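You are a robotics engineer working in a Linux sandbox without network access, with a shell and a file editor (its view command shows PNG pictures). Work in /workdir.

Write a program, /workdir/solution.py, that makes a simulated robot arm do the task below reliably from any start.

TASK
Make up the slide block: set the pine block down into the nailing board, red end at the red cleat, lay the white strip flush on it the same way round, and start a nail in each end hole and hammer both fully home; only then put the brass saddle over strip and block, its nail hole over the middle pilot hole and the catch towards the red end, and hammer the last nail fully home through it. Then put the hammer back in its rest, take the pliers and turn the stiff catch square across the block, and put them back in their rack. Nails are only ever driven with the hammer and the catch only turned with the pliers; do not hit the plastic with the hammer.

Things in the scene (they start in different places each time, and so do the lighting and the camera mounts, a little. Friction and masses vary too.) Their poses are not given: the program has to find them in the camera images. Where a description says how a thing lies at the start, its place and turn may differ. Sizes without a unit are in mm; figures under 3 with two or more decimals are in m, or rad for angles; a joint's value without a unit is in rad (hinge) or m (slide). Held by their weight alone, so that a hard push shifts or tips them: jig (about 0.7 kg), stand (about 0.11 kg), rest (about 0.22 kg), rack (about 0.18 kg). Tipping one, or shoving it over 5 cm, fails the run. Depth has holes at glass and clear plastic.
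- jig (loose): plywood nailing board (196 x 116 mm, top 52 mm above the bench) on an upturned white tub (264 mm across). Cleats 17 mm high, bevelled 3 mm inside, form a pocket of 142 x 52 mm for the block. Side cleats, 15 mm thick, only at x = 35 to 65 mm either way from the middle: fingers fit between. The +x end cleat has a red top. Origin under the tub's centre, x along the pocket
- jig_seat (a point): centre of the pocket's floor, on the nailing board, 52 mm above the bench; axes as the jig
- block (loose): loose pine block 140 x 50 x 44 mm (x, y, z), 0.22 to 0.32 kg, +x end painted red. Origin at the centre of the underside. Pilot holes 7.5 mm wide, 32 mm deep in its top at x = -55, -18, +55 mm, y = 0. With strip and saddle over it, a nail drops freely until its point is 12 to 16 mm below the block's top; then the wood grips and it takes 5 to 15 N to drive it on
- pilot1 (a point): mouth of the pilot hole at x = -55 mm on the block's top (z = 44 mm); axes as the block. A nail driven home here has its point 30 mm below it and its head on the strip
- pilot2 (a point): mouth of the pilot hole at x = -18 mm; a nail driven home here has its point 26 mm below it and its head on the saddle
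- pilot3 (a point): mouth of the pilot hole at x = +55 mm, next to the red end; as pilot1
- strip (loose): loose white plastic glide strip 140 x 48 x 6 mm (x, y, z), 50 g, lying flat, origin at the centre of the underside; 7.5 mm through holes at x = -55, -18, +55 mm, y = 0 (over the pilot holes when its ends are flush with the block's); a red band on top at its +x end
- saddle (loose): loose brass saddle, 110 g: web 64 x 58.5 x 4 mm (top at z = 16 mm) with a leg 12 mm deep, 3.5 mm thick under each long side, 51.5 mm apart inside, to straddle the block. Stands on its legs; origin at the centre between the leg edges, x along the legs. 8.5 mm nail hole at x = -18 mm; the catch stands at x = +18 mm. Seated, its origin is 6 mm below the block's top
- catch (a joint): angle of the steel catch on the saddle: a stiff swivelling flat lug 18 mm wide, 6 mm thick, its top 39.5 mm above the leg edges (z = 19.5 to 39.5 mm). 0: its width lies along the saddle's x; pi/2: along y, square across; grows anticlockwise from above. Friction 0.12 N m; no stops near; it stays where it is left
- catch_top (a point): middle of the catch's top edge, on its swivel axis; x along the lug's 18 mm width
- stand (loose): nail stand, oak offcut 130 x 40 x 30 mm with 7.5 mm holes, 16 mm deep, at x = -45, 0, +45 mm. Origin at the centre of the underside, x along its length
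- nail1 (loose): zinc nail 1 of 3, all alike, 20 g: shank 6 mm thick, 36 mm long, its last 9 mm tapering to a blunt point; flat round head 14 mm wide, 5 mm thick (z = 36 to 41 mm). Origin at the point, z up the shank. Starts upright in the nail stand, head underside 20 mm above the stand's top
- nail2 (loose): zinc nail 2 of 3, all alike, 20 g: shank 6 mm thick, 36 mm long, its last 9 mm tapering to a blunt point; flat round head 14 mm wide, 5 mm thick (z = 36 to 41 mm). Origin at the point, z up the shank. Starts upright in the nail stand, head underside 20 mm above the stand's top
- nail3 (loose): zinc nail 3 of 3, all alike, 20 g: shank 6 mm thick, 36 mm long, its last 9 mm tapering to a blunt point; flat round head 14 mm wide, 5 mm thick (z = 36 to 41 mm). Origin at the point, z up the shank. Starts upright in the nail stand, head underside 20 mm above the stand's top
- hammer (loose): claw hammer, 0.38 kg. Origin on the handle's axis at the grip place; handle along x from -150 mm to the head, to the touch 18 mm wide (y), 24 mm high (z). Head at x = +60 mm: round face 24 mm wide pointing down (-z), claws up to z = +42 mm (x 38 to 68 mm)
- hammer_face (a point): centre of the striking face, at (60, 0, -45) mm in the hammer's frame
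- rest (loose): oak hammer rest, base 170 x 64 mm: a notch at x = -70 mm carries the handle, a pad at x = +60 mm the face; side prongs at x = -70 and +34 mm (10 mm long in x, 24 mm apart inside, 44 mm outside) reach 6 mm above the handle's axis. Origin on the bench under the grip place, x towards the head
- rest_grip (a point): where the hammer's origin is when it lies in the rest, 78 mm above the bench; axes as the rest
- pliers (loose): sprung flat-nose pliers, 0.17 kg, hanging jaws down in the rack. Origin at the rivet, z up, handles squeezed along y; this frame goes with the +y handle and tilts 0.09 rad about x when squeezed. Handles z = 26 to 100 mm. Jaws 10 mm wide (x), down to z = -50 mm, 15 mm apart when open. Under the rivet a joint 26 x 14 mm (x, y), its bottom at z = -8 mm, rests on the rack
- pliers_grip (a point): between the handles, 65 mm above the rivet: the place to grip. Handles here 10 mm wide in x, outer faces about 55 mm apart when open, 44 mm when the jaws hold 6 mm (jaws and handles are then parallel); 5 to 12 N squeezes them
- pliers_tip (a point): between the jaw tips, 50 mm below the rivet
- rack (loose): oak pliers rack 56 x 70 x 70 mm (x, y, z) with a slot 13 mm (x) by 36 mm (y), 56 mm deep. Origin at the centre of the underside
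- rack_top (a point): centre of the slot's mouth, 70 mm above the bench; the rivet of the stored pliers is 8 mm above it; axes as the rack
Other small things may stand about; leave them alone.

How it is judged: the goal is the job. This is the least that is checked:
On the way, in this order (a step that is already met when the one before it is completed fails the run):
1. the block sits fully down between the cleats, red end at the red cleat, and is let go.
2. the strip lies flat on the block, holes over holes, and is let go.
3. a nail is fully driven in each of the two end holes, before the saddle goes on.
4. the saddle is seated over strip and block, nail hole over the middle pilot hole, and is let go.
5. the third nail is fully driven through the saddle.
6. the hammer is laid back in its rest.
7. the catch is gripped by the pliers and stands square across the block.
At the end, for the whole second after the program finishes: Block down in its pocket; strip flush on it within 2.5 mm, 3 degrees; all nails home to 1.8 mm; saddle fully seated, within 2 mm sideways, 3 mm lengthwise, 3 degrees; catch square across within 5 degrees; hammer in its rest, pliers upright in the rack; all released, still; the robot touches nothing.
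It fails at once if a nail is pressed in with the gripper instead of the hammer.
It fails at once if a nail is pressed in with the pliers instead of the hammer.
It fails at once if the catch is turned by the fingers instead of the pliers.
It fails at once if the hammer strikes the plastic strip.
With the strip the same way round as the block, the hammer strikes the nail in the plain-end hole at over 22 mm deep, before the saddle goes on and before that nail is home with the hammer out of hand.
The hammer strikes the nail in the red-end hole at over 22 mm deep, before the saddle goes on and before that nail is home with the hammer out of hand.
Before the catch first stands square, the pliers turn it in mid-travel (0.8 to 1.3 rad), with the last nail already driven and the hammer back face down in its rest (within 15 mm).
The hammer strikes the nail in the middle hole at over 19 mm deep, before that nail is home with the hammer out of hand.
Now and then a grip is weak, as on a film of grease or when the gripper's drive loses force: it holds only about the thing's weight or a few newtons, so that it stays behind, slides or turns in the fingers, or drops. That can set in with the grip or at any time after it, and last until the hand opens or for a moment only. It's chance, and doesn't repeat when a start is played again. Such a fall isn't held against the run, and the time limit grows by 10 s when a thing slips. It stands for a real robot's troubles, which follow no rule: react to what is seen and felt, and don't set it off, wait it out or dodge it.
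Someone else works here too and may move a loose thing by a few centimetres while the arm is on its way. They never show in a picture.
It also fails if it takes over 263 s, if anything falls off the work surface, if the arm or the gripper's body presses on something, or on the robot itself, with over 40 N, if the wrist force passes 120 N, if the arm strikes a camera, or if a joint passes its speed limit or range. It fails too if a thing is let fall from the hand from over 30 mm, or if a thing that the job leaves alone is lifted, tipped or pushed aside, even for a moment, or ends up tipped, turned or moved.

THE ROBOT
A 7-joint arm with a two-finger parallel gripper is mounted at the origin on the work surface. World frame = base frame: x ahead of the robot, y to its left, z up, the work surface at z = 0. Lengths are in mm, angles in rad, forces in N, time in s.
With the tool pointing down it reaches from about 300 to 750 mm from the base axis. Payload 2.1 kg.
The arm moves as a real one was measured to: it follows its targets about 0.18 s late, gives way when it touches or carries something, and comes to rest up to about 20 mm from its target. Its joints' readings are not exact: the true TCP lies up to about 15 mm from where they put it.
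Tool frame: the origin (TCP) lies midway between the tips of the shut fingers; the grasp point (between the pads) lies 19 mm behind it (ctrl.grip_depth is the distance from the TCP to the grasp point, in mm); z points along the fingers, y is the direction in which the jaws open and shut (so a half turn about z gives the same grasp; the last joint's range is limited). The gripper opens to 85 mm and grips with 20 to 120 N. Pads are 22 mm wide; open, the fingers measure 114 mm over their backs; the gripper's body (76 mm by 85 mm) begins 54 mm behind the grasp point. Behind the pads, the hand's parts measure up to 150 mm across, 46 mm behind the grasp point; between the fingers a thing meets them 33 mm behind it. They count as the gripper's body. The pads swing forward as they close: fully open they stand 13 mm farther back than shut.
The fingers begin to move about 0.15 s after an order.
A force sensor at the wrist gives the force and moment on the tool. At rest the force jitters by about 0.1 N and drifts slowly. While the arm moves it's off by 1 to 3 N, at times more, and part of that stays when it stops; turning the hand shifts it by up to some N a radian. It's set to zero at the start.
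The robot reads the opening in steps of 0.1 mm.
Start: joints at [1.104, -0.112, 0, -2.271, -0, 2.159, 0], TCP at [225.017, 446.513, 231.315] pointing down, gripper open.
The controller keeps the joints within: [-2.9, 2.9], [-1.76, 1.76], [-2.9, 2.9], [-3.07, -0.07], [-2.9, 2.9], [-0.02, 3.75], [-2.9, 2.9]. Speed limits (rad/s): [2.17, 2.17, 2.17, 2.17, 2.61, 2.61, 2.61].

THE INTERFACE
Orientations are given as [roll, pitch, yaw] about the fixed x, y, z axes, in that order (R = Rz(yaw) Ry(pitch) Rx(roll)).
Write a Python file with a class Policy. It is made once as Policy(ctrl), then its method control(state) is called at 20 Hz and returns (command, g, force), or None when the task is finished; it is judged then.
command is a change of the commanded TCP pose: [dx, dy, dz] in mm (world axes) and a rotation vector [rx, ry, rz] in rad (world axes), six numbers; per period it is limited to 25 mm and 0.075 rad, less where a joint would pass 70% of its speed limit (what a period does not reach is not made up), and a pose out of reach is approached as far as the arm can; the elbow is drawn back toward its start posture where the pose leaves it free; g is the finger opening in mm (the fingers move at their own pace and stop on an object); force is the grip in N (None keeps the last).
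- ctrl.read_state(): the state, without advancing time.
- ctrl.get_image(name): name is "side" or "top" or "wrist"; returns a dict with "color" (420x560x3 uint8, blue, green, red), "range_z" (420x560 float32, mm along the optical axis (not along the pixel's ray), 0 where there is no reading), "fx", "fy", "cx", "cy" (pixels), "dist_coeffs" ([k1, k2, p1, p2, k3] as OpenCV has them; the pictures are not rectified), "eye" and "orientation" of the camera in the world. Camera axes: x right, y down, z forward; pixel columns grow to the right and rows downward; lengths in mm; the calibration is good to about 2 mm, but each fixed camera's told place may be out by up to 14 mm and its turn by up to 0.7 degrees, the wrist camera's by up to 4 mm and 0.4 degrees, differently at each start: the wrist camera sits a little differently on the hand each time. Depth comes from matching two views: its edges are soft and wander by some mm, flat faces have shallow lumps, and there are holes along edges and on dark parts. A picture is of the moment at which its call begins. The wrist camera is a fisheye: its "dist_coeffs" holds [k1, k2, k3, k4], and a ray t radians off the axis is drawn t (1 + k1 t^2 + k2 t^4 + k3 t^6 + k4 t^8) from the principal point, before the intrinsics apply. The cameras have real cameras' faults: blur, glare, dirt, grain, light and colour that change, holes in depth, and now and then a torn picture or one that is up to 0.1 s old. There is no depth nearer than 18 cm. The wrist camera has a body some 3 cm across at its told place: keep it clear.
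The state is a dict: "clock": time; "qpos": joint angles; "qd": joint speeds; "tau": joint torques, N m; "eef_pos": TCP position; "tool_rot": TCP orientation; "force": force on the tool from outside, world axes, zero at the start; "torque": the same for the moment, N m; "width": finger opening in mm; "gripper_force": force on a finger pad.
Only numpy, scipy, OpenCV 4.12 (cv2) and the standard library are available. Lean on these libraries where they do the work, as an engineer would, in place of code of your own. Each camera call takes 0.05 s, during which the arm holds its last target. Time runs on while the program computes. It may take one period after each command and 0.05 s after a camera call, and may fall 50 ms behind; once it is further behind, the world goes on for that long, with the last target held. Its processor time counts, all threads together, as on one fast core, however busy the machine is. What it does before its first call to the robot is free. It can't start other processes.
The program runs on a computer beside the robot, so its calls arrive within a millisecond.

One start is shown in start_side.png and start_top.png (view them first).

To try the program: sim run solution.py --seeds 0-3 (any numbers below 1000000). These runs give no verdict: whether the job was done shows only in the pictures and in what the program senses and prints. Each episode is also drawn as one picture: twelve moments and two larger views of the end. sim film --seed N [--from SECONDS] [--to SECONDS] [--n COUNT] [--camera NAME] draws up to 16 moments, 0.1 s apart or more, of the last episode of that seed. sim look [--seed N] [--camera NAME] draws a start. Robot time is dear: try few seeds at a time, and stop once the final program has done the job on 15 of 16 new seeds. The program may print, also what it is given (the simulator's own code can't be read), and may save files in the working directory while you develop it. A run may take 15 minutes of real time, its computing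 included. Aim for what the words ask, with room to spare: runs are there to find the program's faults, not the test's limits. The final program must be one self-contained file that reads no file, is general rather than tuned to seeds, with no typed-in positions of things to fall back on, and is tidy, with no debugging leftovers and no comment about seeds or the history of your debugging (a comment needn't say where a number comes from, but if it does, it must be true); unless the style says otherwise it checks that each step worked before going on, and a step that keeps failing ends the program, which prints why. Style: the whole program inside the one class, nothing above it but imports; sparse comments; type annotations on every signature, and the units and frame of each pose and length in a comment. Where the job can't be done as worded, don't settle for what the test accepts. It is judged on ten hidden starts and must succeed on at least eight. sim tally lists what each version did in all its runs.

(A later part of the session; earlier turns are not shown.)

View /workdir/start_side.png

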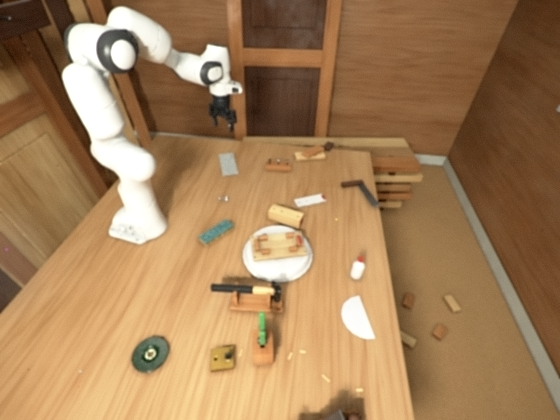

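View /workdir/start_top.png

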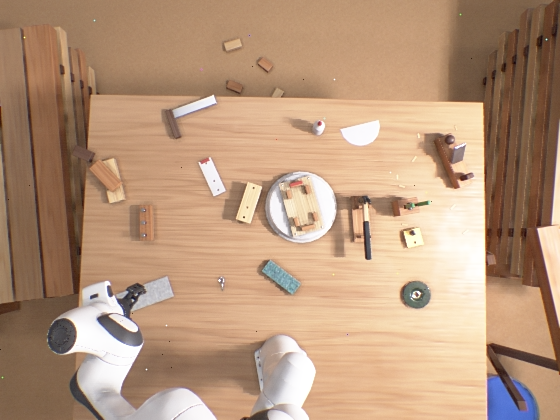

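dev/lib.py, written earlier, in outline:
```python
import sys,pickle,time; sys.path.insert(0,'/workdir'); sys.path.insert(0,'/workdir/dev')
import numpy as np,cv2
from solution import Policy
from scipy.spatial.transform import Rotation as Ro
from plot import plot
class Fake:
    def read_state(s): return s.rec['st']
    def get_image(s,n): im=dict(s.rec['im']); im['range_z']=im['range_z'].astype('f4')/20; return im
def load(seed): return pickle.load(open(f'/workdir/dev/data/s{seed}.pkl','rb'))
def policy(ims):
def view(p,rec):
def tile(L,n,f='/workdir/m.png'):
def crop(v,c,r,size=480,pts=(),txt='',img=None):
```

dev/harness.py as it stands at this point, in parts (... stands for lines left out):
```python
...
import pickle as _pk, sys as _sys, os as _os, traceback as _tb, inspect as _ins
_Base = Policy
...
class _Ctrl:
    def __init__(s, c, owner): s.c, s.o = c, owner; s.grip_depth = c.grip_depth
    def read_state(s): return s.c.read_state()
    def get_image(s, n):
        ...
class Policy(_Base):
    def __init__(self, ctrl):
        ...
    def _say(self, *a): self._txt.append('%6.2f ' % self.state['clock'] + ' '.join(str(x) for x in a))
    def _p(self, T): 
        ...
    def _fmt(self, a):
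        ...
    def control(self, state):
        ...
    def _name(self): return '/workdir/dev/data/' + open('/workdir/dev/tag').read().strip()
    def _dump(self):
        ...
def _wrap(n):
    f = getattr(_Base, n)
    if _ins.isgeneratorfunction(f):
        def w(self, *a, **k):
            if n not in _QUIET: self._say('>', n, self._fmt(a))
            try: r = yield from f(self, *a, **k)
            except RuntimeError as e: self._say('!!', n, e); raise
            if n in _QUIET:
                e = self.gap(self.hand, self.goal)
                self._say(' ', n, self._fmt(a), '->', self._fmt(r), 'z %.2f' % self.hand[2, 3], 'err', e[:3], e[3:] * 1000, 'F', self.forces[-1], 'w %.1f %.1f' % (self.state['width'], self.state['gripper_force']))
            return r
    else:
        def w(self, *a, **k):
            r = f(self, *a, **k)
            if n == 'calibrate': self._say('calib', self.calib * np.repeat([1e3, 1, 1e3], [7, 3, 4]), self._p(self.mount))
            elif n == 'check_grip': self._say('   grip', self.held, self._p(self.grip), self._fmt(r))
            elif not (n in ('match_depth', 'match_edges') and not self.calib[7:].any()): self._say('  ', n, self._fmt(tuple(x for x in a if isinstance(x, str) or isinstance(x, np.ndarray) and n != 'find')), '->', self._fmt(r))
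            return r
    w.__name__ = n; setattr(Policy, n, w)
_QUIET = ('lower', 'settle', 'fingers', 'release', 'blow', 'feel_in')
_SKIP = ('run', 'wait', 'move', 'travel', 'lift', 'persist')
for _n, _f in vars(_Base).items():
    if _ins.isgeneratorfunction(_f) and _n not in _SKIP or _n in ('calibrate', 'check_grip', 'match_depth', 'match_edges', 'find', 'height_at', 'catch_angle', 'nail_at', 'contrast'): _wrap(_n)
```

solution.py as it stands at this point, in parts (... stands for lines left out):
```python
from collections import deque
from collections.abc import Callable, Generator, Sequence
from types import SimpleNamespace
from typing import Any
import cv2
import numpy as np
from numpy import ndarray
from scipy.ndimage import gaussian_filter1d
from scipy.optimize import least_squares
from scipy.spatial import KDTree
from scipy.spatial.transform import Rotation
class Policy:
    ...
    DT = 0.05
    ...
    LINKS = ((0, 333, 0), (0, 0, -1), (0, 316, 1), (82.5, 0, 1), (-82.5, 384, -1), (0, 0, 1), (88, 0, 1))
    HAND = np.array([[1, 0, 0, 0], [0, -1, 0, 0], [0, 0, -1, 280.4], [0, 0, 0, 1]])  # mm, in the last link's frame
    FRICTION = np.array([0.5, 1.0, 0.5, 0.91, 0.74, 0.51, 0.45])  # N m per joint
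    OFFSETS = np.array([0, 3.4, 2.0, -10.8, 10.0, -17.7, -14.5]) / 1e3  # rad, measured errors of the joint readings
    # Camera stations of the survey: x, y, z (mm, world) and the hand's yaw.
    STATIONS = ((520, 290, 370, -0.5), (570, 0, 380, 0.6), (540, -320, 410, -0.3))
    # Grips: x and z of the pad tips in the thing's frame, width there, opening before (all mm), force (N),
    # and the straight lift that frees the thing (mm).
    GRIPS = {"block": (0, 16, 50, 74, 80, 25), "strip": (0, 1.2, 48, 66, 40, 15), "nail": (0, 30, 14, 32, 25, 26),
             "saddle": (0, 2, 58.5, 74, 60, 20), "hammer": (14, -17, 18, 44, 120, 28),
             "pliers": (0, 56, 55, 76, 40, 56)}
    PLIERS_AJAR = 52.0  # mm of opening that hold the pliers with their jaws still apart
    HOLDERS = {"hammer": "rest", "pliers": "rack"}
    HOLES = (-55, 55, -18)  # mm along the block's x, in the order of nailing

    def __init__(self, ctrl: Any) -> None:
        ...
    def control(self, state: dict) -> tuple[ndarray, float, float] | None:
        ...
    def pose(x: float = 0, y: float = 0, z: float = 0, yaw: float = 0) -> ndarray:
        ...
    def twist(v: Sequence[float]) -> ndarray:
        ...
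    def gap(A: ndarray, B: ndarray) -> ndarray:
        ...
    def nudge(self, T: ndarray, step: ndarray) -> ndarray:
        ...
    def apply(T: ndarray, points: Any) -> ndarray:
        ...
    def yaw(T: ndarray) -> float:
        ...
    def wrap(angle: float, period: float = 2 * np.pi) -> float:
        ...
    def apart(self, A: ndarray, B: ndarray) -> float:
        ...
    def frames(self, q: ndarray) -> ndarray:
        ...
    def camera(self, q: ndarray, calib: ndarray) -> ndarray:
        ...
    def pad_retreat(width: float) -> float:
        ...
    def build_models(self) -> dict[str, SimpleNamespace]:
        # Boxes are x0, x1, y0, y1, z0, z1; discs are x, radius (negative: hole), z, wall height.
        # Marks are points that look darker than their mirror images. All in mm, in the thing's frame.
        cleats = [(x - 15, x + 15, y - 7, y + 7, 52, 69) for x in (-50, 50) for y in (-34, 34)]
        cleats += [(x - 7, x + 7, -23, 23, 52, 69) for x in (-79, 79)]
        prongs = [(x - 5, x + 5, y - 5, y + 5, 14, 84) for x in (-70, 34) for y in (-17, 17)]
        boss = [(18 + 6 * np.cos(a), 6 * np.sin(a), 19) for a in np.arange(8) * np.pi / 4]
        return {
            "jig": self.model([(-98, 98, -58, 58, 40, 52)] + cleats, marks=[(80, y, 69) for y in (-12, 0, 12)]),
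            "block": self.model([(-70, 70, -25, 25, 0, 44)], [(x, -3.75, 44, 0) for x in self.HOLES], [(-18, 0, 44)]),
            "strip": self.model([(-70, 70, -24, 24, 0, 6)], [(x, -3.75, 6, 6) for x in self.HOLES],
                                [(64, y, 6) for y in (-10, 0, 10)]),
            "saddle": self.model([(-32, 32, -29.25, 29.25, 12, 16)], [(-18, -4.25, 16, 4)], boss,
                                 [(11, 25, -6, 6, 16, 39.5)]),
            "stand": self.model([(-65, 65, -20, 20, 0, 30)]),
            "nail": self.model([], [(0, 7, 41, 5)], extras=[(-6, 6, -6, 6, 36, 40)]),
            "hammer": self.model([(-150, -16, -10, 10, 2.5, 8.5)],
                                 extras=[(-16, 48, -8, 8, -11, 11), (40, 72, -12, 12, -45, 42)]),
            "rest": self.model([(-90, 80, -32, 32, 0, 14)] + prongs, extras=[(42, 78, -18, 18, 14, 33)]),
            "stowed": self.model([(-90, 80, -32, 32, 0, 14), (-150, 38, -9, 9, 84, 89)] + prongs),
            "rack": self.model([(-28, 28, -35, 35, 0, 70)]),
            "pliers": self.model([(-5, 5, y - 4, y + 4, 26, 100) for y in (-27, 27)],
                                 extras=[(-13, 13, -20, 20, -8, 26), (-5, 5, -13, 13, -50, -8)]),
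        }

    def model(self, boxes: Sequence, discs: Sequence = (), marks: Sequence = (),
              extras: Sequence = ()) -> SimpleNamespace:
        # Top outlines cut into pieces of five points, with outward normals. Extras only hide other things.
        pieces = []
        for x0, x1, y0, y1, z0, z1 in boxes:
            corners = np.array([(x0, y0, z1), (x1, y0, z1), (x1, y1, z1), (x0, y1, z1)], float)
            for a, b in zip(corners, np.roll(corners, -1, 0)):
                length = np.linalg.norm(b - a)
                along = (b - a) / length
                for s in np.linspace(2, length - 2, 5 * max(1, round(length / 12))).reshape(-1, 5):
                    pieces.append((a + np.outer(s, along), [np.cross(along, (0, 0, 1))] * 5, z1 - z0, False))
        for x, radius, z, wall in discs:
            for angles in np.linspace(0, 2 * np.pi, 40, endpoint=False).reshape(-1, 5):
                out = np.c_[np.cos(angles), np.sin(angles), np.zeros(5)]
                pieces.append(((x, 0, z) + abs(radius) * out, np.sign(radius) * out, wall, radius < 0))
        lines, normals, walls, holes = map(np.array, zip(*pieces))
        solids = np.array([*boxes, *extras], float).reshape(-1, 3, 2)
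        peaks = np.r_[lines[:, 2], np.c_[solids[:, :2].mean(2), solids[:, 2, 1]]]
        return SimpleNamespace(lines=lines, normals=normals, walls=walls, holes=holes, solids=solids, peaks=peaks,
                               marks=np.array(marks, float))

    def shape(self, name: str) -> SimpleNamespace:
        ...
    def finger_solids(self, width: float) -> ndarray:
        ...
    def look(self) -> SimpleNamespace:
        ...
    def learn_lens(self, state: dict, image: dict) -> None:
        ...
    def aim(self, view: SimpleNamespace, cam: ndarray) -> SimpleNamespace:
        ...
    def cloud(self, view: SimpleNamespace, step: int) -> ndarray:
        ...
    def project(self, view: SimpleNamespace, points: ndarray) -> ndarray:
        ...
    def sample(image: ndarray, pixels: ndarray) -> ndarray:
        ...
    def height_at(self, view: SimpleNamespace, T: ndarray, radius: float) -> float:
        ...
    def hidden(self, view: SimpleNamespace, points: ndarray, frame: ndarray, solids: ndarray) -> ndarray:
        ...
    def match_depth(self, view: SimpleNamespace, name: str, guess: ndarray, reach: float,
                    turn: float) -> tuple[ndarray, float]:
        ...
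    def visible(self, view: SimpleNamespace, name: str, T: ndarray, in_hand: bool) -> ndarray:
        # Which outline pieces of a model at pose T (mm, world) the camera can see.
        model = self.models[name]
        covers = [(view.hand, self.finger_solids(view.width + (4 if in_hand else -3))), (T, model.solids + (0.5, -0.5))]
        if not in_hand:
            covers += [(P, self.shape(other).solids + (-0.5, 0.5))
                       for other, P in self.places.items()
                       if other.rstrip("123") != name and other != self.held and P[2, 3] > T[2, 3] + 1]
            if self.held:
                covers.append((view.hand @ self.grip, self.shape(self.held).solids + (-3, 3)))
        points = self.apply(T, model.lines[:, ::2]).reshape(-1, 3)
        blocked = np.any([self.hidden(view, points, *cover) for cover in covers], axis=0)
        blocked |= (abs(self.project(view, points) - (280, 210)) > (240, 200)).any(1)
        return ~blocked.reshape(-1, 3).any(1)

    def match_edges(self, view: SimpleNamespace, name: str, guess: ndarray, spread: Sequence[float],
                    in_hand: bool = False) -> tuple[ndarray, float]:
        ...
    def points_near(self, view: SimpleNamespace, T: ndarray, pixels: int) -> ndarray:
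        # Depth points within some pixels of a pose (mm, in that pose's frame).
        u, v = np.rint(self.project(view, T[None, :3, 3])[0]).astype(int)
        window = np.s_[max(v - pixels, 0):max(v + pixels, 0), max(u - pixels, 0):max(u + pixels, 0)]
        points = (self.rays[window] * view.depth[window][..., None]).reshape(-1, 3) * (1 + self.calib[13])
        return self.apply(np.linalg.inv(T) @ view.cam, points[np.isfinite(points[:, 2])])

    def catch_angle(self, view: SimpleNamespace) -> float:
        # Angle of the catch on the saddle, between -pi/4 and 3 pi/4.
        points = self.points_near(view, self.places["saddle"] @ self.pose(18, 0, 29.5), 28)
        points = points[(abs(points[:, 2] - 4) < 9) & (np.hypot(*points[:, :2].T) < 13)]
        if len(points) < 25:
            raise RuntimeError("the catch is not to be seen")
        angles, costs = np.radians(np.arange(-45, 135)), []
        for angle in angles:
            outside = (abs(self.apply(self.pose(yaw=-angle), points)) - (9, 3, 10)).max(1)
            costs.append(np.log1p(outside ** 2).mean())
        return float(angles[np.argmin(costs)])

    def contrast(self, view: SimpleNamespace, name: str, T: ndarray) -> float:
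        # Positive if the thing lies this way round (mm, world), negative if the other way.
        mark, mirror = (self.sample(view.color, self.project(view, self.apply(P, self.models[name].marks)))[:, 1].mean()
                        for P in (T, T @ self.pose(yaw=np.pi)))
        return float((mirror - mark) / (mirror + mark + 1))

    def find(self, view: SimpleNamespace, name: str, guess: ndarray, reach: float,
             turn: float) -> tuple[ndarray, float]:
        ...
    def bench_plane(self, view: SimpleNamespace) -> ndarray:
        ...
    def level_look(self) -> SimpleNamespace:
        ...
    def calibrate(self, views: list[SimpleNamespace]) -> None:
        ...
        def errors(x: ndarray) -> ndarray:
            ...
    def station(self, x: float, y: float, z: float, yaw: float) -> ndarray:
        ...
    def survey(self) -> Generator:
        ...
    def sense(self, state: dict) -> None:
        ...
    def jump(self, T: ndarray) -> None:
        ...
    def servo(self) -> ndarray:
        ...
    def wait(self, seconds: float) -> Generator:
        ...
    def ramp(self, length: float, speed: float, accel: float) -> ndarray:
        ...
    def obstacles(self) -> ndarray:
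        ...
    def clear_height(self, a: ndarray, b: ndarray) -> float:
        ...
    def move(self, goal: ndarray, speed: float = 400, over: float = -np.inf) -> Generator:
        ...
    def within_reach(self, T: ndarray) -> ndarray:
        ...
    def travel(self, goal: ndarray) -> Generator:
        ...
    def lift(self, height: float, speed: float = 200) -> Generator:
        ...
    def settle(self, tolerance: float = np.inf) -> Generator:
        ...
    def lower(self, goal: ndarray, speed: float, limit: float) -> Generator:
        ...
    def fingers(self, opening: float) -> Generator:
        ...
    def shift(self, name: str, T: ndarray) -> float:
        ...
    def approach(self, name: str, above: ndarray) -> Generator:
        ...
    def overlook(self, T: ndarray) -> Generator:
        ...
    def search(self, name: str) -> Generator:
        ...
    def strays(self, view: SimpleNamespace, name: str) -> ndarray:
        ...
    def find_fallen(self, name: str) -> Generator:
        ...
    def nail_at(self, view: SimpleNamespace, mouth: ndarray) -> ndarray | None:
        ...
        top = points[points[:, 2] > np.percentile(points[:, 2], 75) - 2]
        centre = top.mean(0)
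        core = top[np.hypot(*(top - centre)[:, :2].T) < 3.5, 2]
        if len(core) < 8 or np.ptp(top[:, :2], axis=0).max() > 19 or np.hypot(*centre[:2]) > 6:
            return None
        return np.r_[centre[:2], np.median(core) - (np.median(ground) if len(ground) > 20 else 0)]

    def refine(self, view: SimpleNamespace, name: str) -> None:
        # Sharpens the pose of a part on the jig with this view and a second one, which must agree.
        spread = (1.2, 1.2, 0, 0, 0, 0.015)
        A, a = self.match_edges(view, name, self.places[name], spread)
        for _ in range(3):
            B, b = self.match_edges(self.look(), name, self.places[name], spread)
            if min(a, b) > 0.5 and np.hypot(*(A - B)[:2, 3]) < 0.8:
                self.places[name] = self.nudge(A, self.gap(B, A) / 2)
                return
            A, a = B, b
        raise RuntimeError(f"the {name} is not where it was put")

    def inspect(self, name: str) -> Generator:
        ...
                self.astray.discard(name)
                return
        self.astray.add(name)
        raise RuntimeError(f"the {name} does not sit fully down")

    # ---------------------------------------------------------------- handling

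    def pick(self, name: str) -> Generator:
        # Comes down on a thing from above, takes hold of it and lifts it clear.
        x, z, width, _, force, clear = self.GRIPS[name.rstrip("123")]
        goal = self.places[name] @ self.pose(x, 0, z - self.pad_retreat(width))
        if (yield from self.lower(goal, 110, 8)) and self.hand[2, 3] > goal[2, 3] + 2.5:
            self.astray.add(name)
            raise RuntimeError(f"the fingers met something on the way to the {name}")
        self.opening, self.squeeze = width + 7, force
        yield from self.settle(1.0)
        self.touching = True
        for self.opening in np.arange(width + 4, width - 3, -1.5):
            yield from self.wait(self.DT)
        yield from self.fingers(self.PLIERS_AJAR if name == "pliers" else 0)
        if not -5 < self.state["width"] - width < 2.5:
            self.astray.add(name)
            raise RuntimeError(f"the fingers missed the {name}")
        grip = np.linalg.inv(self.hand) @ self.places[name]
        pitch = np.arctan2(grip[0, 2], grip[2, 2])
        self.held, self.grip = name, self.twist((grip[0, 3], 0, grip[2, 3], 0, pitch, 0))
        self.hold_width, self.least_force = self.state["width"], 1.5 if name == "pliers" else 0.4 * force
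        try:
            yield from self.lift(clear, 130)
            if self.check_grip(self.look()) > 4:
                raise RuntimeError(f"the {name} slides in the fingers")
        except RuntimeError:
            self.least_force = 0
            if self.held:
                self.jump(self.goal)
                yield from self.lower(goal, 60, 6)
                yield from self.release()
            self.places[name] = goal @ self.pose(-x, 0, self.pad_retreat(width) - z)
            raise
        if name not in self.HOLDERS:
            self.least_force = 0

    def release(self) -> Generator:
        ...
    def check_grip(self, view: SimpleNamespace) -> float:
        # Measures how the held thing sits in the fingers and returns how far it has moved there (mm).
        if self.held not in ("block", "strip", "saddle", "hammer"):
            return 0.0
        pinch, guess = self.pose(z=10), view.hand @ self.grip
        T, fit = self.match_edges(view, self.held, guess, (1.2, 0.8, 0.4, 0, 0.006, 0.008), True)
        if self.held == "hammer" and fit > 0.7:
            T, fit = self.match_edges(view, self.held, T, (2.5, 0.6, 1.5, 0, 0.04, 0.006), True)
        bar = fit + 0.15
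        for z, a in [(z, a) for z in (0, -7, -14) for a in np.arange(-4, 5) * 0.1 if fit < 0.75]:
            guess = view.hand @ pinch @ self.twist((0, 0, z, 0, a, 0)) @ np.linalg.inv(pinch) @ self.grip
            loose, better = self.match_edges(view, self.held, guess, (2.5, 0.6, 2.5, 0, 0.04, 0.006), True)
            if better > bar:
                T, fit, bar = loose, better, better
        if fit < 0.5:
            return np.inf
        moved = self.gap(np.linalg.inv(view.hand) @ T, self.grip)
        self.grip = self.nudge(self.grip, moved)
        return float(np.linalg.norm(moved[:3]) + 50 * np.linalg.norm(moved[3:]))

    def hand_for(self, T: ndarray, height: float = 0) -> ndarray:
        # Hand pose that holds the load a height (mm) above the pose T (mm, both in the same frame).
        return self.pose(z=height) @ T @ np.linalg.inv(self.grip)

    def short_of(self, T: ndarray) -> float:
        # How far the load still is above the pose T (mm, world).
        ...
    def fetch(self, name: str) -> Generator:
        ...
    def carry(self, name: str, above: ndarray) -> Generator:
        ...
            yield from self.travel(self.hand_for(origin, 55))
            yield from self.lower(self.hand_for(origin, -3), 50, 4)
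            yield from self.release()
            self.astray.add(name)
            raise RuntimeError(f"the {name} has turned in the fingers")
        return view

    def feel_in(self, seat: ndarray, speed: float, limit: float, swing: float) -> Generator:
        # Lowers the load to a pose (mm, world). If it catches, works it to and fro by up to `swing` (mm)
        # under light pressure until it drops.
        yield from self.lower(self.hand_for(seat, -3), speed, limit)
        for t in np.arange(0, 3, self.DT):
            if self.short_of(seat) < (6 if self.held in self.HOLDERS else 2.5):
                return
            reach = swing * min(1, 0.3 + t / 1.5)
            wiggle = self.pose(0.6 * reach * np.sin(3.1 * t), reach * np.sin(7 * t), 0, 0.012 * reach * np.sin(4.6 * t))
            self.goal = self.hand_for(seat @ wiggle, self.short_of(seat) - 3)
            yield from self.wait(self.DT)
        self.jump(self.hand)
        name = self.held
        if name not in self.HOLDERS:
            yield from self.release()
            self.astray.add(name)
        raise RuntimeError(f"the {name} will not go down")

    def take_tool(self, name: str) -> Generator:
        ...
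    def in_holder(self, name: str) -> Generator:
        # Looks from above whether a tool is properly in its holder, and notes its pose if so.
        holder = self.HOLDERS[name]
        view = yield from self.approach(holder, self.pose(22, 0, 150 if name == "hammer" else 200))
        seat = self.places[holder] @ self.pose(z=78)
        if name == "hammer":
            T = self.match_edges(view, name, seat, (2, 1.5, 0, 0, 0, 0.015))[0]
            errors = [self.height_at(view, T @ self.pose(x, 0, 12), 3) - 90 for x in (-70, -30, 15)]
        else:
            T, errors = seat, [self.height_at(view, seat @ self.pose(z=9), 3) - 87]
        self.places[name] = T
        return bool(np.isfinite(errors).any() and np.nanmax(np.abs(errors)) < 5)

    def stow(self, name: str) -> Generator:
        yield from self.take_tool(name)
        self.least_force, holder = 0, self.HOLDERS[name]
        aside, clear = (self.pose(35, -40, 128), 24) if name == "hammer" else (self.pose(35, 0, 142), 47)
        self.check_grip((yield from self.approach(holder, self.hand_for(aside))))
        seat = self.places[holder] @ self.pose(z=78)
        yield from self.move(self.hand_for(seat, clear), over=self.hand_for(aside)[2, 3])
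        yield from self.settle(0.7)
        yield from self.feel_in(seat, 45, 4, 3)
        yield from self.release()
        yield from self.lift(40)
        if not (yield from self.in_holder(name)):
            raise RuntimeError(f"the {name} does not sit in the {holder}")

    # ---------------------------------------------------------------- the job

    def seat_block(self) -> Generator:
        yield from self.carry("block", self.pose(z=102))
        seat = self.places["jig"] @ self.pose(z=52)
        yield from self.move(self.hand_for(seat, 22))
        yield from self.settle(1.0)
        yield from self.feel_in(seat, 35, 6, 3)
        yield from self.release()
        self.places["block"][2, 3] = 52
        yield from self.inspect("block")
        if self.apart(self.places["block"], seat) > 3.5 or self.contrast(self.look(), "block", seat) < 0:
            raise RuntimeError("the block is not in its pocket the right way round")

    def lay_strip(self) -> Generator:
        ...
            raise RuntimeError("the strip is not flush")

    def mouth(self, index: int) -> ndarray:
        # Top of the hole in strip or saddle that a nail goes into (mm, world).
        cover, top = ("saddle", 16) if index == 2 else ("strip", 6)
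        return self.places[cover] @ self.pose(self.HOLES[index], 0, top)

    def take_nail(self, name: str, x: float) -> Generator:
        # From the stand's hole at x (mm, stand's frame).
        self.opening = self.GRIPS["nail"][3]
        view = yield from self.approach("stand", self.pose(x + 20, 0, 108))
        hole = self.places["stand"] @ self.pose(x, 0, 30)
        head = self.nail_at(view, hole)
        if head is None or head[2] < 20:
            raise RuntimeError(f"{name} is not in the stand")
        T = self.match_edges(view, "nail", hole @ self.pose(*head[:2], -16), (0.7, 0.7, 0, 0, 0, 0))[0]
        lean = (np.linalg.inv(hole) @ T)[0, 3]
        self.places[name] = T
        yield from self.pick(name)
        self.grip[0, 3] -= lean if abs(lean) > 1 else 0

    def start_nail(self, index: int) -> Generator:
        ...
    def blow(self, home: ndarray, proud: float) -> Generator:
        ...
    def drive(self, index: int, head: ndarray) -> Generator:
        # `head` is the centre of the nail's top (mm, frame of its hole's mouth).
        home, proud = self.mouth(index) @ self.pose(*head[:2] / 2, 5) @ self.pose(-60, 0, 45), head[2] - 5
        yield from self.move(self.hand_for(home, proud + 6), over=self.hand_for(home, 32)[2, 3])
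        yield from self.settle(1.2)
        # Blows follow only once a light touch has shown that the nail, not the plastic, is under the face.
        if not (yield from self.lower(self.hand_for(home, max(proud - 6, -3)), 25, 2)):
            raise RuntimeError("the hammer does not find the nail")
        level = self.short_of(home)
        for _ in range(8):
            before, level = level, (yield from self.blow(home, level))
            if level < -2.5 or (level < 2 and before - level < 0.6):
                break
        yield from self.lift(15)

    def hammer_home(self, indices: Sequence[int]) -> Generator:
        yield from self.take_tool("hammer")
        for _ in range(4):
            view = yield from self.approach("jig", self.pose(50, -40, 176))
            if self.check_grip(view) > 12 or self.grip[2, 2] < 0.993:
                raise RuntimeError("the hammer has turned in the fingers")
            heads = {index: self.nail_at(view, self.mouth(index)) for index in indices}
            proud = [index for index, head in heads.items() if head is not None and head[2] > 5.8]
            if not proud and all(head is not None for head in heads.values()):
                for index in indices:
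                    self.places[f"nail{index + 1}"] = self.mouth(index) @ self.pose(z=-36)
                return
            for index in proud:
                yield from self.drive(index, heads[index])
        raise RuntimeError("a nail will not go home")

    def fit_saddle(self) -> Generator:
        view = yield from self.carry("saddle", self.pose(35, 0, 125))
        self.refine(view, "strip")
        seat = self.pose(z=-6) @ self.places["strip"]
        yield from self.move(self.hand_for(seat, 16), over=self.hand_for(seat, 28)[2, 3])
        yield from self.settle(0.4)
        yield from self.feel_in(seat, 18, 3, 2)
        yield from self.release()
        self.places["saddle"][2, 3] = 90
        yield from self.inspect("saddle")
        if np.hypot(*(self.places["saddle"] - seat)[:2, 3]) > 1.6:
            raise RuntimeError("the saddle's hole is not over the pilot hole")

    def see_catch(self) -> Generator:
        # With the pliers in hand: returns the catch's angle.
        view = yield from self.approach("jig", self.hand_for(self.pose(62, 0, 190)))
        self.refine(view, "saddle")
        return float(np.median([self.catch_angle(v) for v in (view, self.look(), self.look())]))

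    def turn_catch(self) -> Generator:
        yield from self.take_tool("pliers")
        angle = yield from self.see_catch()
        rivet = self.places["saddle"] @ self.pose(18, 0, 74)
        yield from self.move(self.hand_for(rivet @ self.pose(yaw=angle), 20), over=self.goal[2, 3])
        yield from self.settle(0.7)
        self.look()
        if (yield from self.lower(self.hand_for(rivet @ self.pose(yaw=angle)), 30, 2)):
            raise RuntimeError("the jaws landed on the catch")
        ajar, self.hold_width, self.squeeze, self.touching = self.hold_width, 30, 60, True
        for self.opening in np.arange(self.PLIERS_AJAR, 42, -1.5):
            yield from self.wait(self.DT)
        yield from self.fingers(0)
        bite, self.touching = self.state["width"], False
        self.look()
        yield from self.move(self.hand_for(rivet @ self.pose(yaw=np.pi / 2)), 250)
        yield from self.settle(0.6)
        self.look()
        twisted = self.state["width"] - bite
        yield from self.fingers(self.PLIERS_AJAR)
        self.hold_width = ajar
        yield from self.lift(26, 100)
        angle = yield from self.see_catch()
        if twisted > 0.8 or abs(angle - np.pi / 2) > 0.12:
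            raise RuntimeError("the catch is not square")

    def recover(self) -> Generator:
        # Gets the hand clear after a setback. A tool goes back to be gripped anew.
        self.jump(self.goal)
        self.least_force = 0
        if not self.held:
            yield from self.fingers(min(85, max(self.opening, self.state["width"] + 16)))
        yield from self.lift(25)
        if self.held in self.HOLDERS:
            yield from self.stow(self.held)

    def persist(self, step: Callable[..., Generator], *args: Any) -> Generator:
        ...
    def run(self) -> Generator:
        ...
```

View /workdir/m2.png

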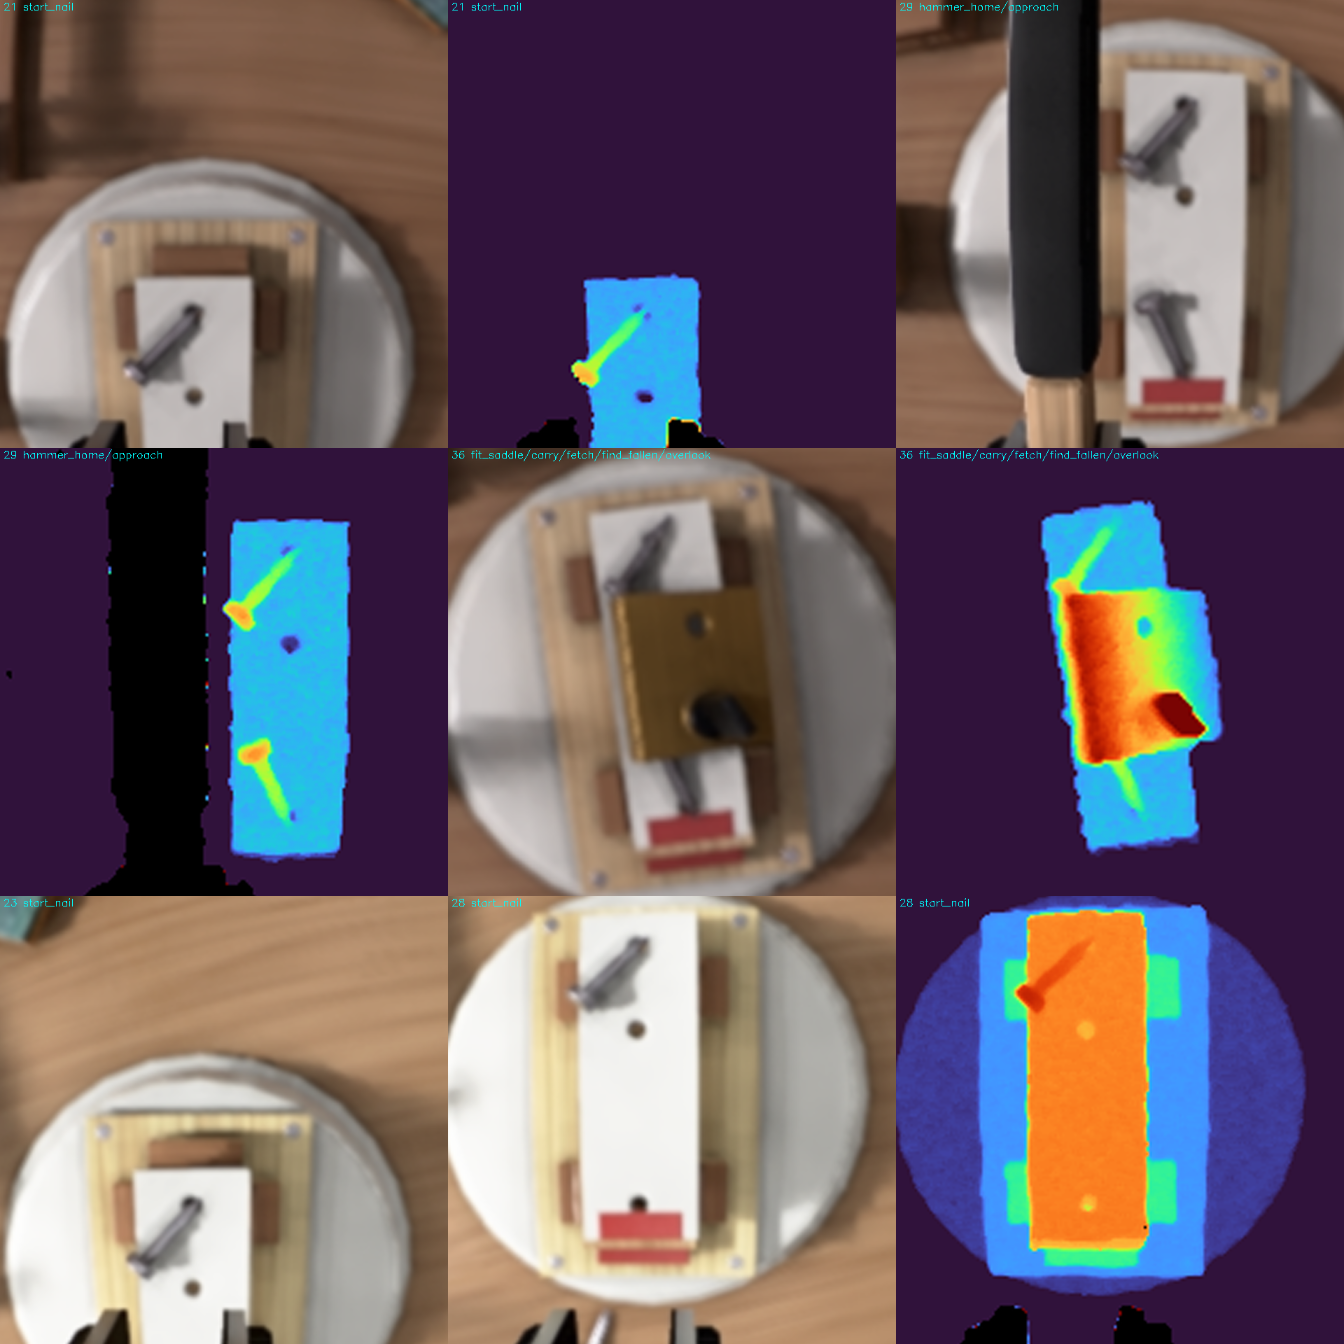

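```bash
cd /workdir && cp solution.py dev/sol_a.py && python3 - <<'E'
s=open('solution.py').read()
def rep(a,b):
    global s
    assert s.count(a)==1,(s.count(a),a); s=s.replace(a,b)
def between(a,b,new):
    global s
    i=s.index(a); j=s.index(b,i); s=s[:i]+new+s[j:]
# rack slot
rep('''"rack": self.model([(-28, 28, -35, 35, 0, 70)]),''','''"rack": self.model([(-28, 28, -35, 35, 0, 70)], slots=[(6.5, -6.5, -18, 18, 70, 70)]),''')
rep('''              extras: Sequence = ()) -> SimpleNamespace:''','''              extras: Sequence = (), slots: Sequence = ()) -> SimpleNamespace:''')
rep('''        for x0, x1, y0, y1, z0, z1 in boxes:''','''        for x0, x1, y0, y1, z0, z1 in [*boxes, *slots]:''')
rep('''[np.cross(along, (0, 0, 1))] * 5, z1 - z0, False))''','''[np.cross(along, (0, 0, 1))] * 5, z1 - z0, x1 < x0))''')
rep('''        # Boxes are x0, x1, y0, y1, z0, z1; discs are x, radius (negative: hole), z, wall height.''','''        # Boxes are x0, x1, y0, y1, z0, z1 (x1 < x0: slot); discs are x, radius (negative: hole), z, wall height.''')
rep('''                       if other.rstrip("123") != name and other != self.held and P[2, 3] > T[2, 3] + 1]''','''                       if other.rstrip("123") != name and other != self.held and self.apart(P, T) < 250]''')
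rep('''"nail": (0, 30, 14, 32, 25, 26)''','''"nail": (0, 30, 14, 29, 25, 26)''')
# catch
between('''    def catch_angle(''','''        points = points[(abs(points[:, 2] - 4)''','''    def catch_angle(self, views: Sequence[SimpleNamespace]) -> float:
        # Angle of the catch on the saddle, between -pi/4 and 3 pi/4.
        points = np.vstack([self.points_near(view, self.places["saddle"] @ self.pose(18, 0, 29.5), 28)
                            for view in views])
''')
rep('''        if len(points) < 25:
            raise RuntimeError("the catch''','''        if len(points) < 60:
            raise RuntimeError("the catch''')
rep('''        return float(np.median([self.catch_angle(v) for v in (view, self.look(), self.look())]))''','''        if self.check_grip(view) > 12:
            raise RuntimeError("the pliers have slid in the fingers")
        return self.catch_angle([view] + [self.look() for _ in range(5)])''')
between('''        yield from self.settle(0.7)
        self.look()''','''    def recover(''','''        yield from self.settle(0.7)
        if (yield from self.lower(self.hand_for(rivet @ self.pose(yaw=angle)), 30, 2)):
            raise RuntimeError("the jaws landed on the catch")
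        self.hold_width, self.squeeze, self.touching = 30, 60, True
        for self.opening in np.arange(self.PLIERS_AJAR, 42, -1.5):
            yield from self.wait(self.DT)
        yield from self.fingers(0)
        bite, self.touching = self.state["width"], False
        yield from self.move(self.hand_for(rivet @ self.pose(yaw=np.pi / 2)), 250)
        yield from self.settle(1.4)
        # Jaws that lie flat on the catch have set its angle more exactly than the camera can tell.
        flat = abs(self.state["width"] - bite) < 0.8 and 37 < bite < 44
        yield from self.fingers(self.PLIERS_AJAR)
        self.hold_width = self.state["width"]
        yield from self.lift(26, 100)
        if abs((yield from self.see_catch()) - np.pi / 2) > 0.17 or not flat:
            raise RuntimeError("the catch is not square")

''')
# pliers joint
rep('''    def contrast(self''','''    def pliers_offset(self, view: SimpleNamespace, T: ndarray) -> ndarray:
        # How far the pliers' joint is from where the pose T (mm, world) has it (mm, pliers' frame); NaN if unseen.
        points = self.points_near(view, T, 70)
        points = points[(abs(points) < (45, 6, 38)).all(1)]
        for _ in range(2):
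            if len(points) < 60:
                return np.full(3, np.nan)
            centre = np.median(points, axis=0)
            points = points[(abs(points - centre) < 20).all(1)]
        return centre - (-2.5, 0, 8.5)

    def contrast(self''')
between('''        if self.held not in ("block", "strip", "saddle", "hammer"):''','''    def hand_for(''','''        if self.held.startswith("nail"):
            return 0.0
        T = self.pliers_in_hand(view) if self.held == "pliers" else self.outline_in_hand(view)
        if T is None:
            return np.inf
        moved = self.gap(np.linalg.inv(view.hand) @ T, self.grip)
        self.grip = self.nudge(self.grip, moved)
        return float(np.linalg.norm(moved[:3]) + 50 * np.linalg.norm(moved[3:]))

    def slipped(self, view: SimpleNamespace, z: float, pitch: float) -> ndarray:
        # Pose of the held thing (mm, world) had it slid by z (mm) and turned between the pads.
        return view.hand @ self.twist((0, 0, 14 + z, 0, pitch, 0)) @ self.pose(z=-14) @ self.grip

    def pliers_in_hand(self, view: SimpleNamespace) -> ndarray | None:
        x, _, z = self.pliers_offset(view, view.hand @ self.grip)
        if np.isnan(z):
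            return None
        pitch = -np.arctan(x / (60 - z)) if abs(x) > 2.2 else 0
        return self.slipped(view, 60 - np.hypot(x, 60 - z), pitch)

    def outline_in_hand(self, view: SimpleNamespace) -> ndarray | None:
        name, loose = self.held, (2.5, 0.6, 2, 0, 0.04, 0.006)
        T, fit = self.match_edges(view, name, view.hand @ self.grip, (1.2, 0.8, 0.4, 0, 0.006, 0.008), True)
        if fit > 0.75:
            return self.match_edges(view, name, T, loose, True)[0] if name == "hammer" else T
        pitches = np.arange(-0.3, 1.05, 0.07) if name == "hammer" else np.arange(-0.4, 0.45, 0.1)
        best, score = max((self.match_edges(view, name, self.slipped(view, z, pitch), loose, True)
                           for z in (0, -6, -12) for pitch in pitches), key=lambda match: match[1])
        if score > max(fit + 0.15, 0.6):
            return best
        return T if fit > 0.5 else None

''')
between('''        if name == "hammer":
            T = self.match_edges(view, name, seat''','''    def stow(''','''        if name == "hammer":
            T = self.match_edges(view, name, seat, (4, 1.5, 0, 0, 0, 0.015))[0]
            errors = [self.height_at(view, T @ self.pose(x, 0, 12), 3) - 90 for x in (-70, -30, 15)]
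        else:
            T, errors = seat, self.pliers_offset(view, seat) / (1.5, 1.5, 0.8)
        self.places[name] = T
        return bool(np.isfinite(errors).any() and np.nanmax(np.abs(errors)) < 5)

''')
# wiggle
rep("limit: float, swing: float) -> Generator:\n        # Lowers the load to a pose (mm, world). If it catches, works it to and fro by up to `swing` (mm)\n        # under light pressure until it drops.",
    "limit: float, swing: tuple[float, float]) -> Generator:\n        # Lowers the load to a pose (mm, world). If it catches, works it to and fro by up to `swing` (mm in the\n        # seat's x and y) under light pressure until it drops.")
rep('''            reach = swing * min(1, 0.3 + t / 1.5)
            wiggle = self.pose(0.6 * reach * np.sin(3.1 * t), reach * np.sin(7 * t), 0, 0.012 * reach * np.sin(4.6 * t))
''','''            x, y = np.multiply(swing, min(1, 0.3 + t / 1.5))
            wiggle = self.pose(x * np.sin(4.4 * t), y * np.sin(7 * t), 0, 0.012 * y * np.sin(3.1 * t))
''')
rep("self.feel_in(seat, 45, 4, 3)",'self.feel_in(seat, 40, 3, (1, 3) if name == "hammer" else (4, 1))')
rep("self.feel_in(seat, 35, 6, 3)","self.feel_in(seat, 35, 6, (3, 3))")
rep("self.feel_in(seat, 18, 3, 2)","self.feel_in(seat, 18, 3, (0.7, 2))")
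# blows
rep('''        level = self.short_of(home)
        for _ in range(8):
            before, level = level, (yield from self.blow(home, level))
            if level < -2.5 or (level < 2 and before - level < 0.6):
                break
''','''        level = self.short_of(home)
        # The grip gives a little under each blow, so the hand ends somewhat lower than the nail's travel.
        done = level - proud - 1.5
        for _ in range(4):
            before, level = level, (yield from self.blow(home, level))
            if level < done or (level < done + 3 and before - level < 1):
                break
''')
rep("self.grip[2, 2] < 0.993","self.grip[2, 2] < 0.985")
# pick with a given hand pose
rep('''    def pick(self, name: str) -> Generator:
        # Comes down on a thing from above, takes hold of it and lifts it clear.
        x, z, width, _, force, clear = self.GRIPS[name.rstrip("123")]
        goal = self.places[name] @ self.pose(x, 0, z - self.pad_retreat(width))
''','''    def pick(self, name: str, tips: ndarray | None = None) -> Generator:
        # Comes down on a thing from above, takes hold of it and lifts it clear. `tips` is where the pad tips go
        # (mm, world), if not to the usual grip.
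        x, z, width, _, force, clear = self.GRIPS[name.rstrip("123")]
        place = self.places[name]
        goal = (place @ self.pose(x, 0, z) if tips is None else tips) @ self.pose(z=-self.pad_retreat(width))
''')
rep("grip = np.linalg.inv(self.hand) @ self.places[name]","grip = np.linalg.inv(self.hand) @ place")
rep("            self.places[name] = goal @ self.pose(-x, 0, self.pad_retreat(width) - z)\n","            self.places[name] = place\n")
# nails
rep('''    def refine(self''','''    def lying_nail(self, view: SimpleNamespace, guess: ndarray, reach: float, turn: float) -> tuple[ndarray, float]:
        # Level pose (mm, world) on the ground under the head of a lying nail, x towards its point, within
        # reach (mm) and turn (rad) of the guess, and a score up to 1.
        cell = 2.0 if reach > 30 else 0.5
        points = self.apply(view.cam, self.cloud(view, 1) * (1 + self.calib[13]))
        points = points[(abs(points - guess[:3, 3])[:, :2] < reach + 60).all(1)]
        span, patch = (np.arange(-r, r + 0.1, cell) for r in (reach + 44, 44))
        grid = np.dstack(np.meshgrid(span, span)) + guess[:2, 3]
        height = points[KDTree(points[:, :2]).query(grid)[1], 2].astype("f4")
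        ground = cv2.morphologyEx(height, cv2.MORPH_OPEN, np.ones((int(11 / cell) * 2 + 1,) * 2, "u1"))
        relief, (x, y), matches = np.minimum(height - ground, 16), np.meshgrid(patch, patch), []
        for yaw in self.yaw(guess) + np.linspace(-turn, turn, 41):
            u, v = x * np.cos(yaw) + y * np.sin(yaw), abs(y * np.cos(yaw) - x * np.sin(yaw))
            head, shank = (abs(u) < 3) & (v < 7), (abs(u - 17) < 17) & (v < 3)
            shape = np.where(head, 7 + np.sqrt(abs(49 - v ** 2)), shank * (10 - 0.17 * u))
            shape, mask = cv2.GaussianBlur(shape.astype("f4"), (0, 0), 1.2 / cell), (abs(u - 17) < 25) & (v < 9)
            misfit = cv2.matchTemplate(relief, shape + 1, cv2.TM_SQDIFF, mask=mask.astype("u1"))
            least, _, (column, row), _ = cv2.minMaxLoc(misfit)
            matches.append((1 - least / (shape ** 2).sum(), row, column, yaw, mask))
        score, row, column, yaw, mask = max(matches, key=lambda match: match[0])
        z = np.median(ground[row:row + len(patch), column:column + len(patch)][mask]) + 0.5
        return self.pose(*grid[row + len(patch) // 2, column + len(patch) // 2], z, yaw), float(score)

    def refine(self''')
between('''    def take_nail(''','''    def blow(''','''    def nail_from_stand(self, name: str, hole: ndarray) -> Generator:
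        # `hole` is the mouth of the nail's hole (mm, stand's frame). Returns False if it is empty.
        view = yield from self.approach("stand", hole @ self.pose(20, 0, 78))
        hole = self.places["stand"] @ hole
        if (head := self.nail_at(view, hole)) is None:
            head = self.nail_at(view := self.look(), hole)
        if head is None or head[2] < 20:
            return False
        T = self.match_edges(view, "nail", hole @ self.pose(*head[:2], -16), (0.7, 0.7, 0, 0, 0, 0))[0]
        lean = (np.linalg.inv(hole) @ T)[0, 3]
        self.places[name] = T
        yield from self.pick(name)
        self.grip[0, 3] -= lean if abs(lean) > 1 else 0
        return True

    def nail_from_ground(self, name: str) -> Generator:
        spot, score = self.lying_nail((yield from self.overlook(self.places[name])), self.places[name], 220, np.pi)
        if score < 0.5:
            raise RuntimeError(f"{name} is lost")
        half_turn = self.pose(yaw=np.pi * (abs(self.wrap(self.yaw(spot) - np.arctan2(spot[1, 3], spot[0, 3]))) > 2.3))
        yield from self.travel(self.within_reach(spot @ half_turn @ self.pose(25, 0, 75)))
        yield from self.settle()
        spots = [self.lying_nail(self.look(), spot, 16, 0.4)[0] for _ in range(3)]
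        spot = self.nudge(spot, np.median([self.gap(T, spot) for T in spots], axis=0))
        # A lying nail rests on the rim of its head and slopes down to its point.
        self.places[name] = spot @ self.twist((0, 0, 7.3, 0, 0.147 - np.pi / 2, 0)) @ self.pose(z=-38.5)
        yield from self.move(spot @ half_turn @ self.pose(z=45), over=self.goal[2, 3])
        yield from self.pick(name, spot @ half_turn @ self.pose(z=2))

    def nail_stands(self, index: int) -> Generator:
        # Backs off, and looks whether the nail stands in its hole on the jig.
        mouth = self.mouth(index)
        yield from self.move(self.within_reach(mouth @ self.pose(25, 0, 78)), over=mouth[2, 3] + 58)
        yield from self.settle()
        for _ in range(2):
            if (head := self.nail_at(self.look(), mouth)) is not None and 7 < head[2] < 131 - mouth[2, 3]:
                self.places[f"nail{index + 1}"] = mouth @ self.pose(*head[:2], head[2] - 41)
                return True
        return False

    def start_nail(self, index: int) -> Generator:
        name, cover = f"nail{index + 1}", "saddle" if index == 2 else "strip"
        if self.held != name:
            self.opening, hole = self.GRIPS["nail"][3], self.pose(45 * (index - 1), 0, 30)
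            off_mouth, off_stand = (np.hypot(*(T - self.places[name])[:2, 3])
                                    for T in (self.mouth(index), self.places["stand"] @ hole))
            if off_mouth < 20 and (yield from self.nail_stands(index)):
                return
            if off_stand > 30 or not (yield from self.nail_from_stand(name, hole)):
                yield from self.nail_from_ground(name)
        above = np.linalg.inv(self.places["jig"]) @ self.mouth(index) @ self.pose(8, 0, 52)
        self.refine((yield from self.approach("jig", above)), cover)
        mouth = self.mouth(index)
        if self.grip[2, 2] < 0.5:
            # A nail picked up lying is brought in from the side, with the hand nearly level.
            mouth = mouth @ self.pose(yaw=1.9 - np.pi * (self.grip[0, 2] > 0))
            yield from self.move(self.hand_for(mouth, 30), 250, self.hand_for(mouth, 30)[2, 3])
        tries = [(0, 0)] + [(r * np.cos(a), r * np.sin(a)) for r in (3, 5.5) for a in np.arange(6) * np.pi / 3 + r]
        for x, y in tries:
            yield from self.move(self.hand_for(mouth @ self.pose(x, y), 4 if self.touching else 9))
            self.touching = False
            yield from self.settle(0.6)
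            # The point stops 6 mm inside the block, well short of where the wood grips.
            yield from self.lower(self.hand_for(mouth @ self.pose(x, y), 90 - mouth[2, 3]), 28, 2.5)
            if (self.hand @ self.grip)[2, 3] < 93:
                break
        else:
            raise RuntimeError(f"{name} does not enter its hole")
        yield from self.release()
        if not (yield from self.nail_stands(index)):
            raise RuntimeError(f"{name} is not standing in its hole")

''')
rep('''        yield from self.lift(25)
        if self.held in self.HOLDERS:
''','''        if self.held == "pliers":
            yield from self.fingers(self.PLIERS_AJAR)
        yield from self.lift(25)
        if self.held in self.HOLDERS:
            self.check_grip(self.look())
''')
open('solution.py','w').write(s)
E
sed -i "s/'nail_at', 'contrast')/'nail_at', 'contrast', 'lying_nail', 'pliers_offset')/" dev/harness.py
cat > dev/o1.py <<'E'
from lib import *
f=lambda T:np.r_[T[:3,3],Policy.yaw(T)*100]
for seed,I in(('k3',(21,24,25,26,29,36)),('k4',(23,26,27,28,29))):
    log,ims=load(seed); p=policy(ims)
    for i in I:
        v=view(p,ims[i]); t=time.process_time(); T,s=p.lying_nail(v,p.places['jig'],220,np.pi); t1=time.process_time(); U,u=p.lying_nail(v,T,16,.4); print(seed,i,f(T),'%.2f'%s,f(U),'%.2f'%u,'%.2fs %.2fs'%(t1-t,time.process_time()-t1))
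for seed in'1258':
    log,ims=load(seed); p=policy(ims)
    print(seed,'false',[round(p.lying_nail(v:=view(p,ims[i]),v.cam,220,np.pi)[1],2) for i in(1,2,3)])
    cv=[]
    for i,r in enumerate(ims):
        if 'see_catch' in r['tag']: cv.append(view(p,r))
        elif cv: print('  catch',p.catch_angle(cv),len(cv)); cv=[]
        if r['tag'].endswith('approach') and (r['held']=='pliers' and 'stow' in r['tag'] or 'in_holder' in r['tag'] and abs(r['st']['eef_pos'][2]-200)<20):
            v=view(p,r); T,s=p.find(v,'rack',p.places['rack'],72,.5); print('  rack',i,r['held'],f(T),'%.2f'%s,p.pliers_offset(v,T@p.pose(z=78)) if not r['held'] else (round(p.check_grip(v),1),p.grip[:3,3]))
E
python3 dev/o1.py
```

```text
k3 21 [ 537.15 -113.98  101.9   239.85] 0.58 [ 538.15 -114.98  101.79  237.85] 0.56 0.79s 0.51s
k3 24 [635.15 -85.98  99.23 208.43] 0.54 [ 632.65 -101.98  100.9   248.43] 0.44 0.78s 0.54s
k3 25 [634.58 -85.54  97.23 209.3 ] 0.55 [ 631.08 -101.54  102.48  245.3 ] 0.43 0.80s 0.54s
k3 26 [ 592.58 -101.54  102.31   52.22] 0.82 [ 592.58 -102.04  102.12   48.22] 0.87 0.80s 0.54s
k3 29 [ 592.58 -101.54  102.42   52.22] 0.83 [ 592.58 -101.04  102.32   46.22] 0.87 0.76s 0.53s
k3 36 [ 533.04 -105.5   102.07  255.91] 0.83 [ 532.54 -106.    101.93  249.91] 0.77 0.78s 0.53s
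k4 23 [533.94  84.61 102.   194.41] 0.59 [534.94  85.11 101.66 204.41] 0.55 0.78s 0.57s
k4 26 [ 795.94  -69.39    1.18 -182.58] 0.53 [ 792.44  -68.89    1.18 -190.58] 0.51 0.84s 0.52s
k4 27 [ 632.24   67.34   97.09 -308.33] 0.53 [ 632.24   68.84   96.4  -300.33] 0.47 0.76s 0.52s
k4 28 [534.24  89.34 102.19 225.75] 0.76 [533.24  88.34 102.12 215.75] 0.81 0.81s 0.54s
k4 29 [534.24  89.34 102.13 225.75] 0.67 [533.24  87.84 101.94 215.75] 0.77 0.81s 0.52s
1 false [0.54, 0.54, 0.51]
  rack 50 None [ 507.31 -396.19    0.     -0.53] 1.00 [-5.97  0.34 -1.47]
  catch 0.4363323129985824 5
  catch 1.6406094968746698 4
  rack 64 pliers [ 505.01 -396.41   -0.      0.56] 1.00 (0.1, array([ -1.4 ,   0.  , -54.27]))
  rack 65 pliers [ 505.03 -396.62    0.      1.12] 1.00 (7.0, array([ -5.39,  -0.  , -53.37]))
  rack 66 pliers [ 504.93 -396.33   -0.      0.06] 1.00 (8.9, array([ -6.19,   0.  , -51.95]))
  rack 67 pliers [ 505.24 -396.35   -0.      0.48] 1.00 (9.6, array([ -4.73,   0.  , -48.05]))
2 false [0.54, 0.49, 0.36]
  rack 52 None [ 481.74 -418.29    0.    -10.09] 1.00 [-5.15  0.16 -2.04]
  catch 0.5410520681182421 4
  catch 1.5707963267948966 4
  rack 65 pliers [ 483.67 -418.77    0.     -8.84] 1.00 (0.1, array([ -1.53,   0.  , -54.69]))
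  rack 66 None [ 482.7  -418.25   -0.     -9.24] 1.00 [-6.08  0.17 -2.32]
  rack 67 None [ 482.23 -418.26   -0.     -8.75] 1.00 [-2.2  -0.24 -0.83]
  rack 69 pliers [ 483.53 -418.77    0.     -8.83] 1.00 (0.1, array([ -1.34,   0.  , -54.5 ]))
  rack 70 None [ 482.45 -418.17    0.     -6.23] 1.00 [-2.63 -0.01 -0.96]
5 false [0.52, 0.47, 0.6]
  rack 56 None [ 577.94 -264.78   -0.      2.53] 1.00 [-8.6   0.39 -5.16]
  catch 0.47123889803846897 4
  catch 1.5707963267948966 4
  rack 69 pliers [ 576.88 -265.92   -0.      1.67] 1.00 (0.1, array([ -1.33,   0.  , -54.29]))
  rack 70 None [ 577.55 -264.96    0.      1.33] 1.00 [-10.23   0.17 -14.69]
8 false [0.53, 0.48, 0.61]
  rack 52 None [ 551.96 -286.82   -0.      0.53] 0.99 [-4.18  0.01 -1.4 ]
  catch 0.5934119456780721 4
  catch 1.4660765716752369 4
  rack 65 pliers [ 552.53 -287.66   -0.     -0.35] 1.00 (0.4, array([ -1.47,   0.  , -55.11]))
  rack 66 None [ 553.36 -287.42   -0.      0.07] 0.99 [-3.96 -0.07 -1.05]
```

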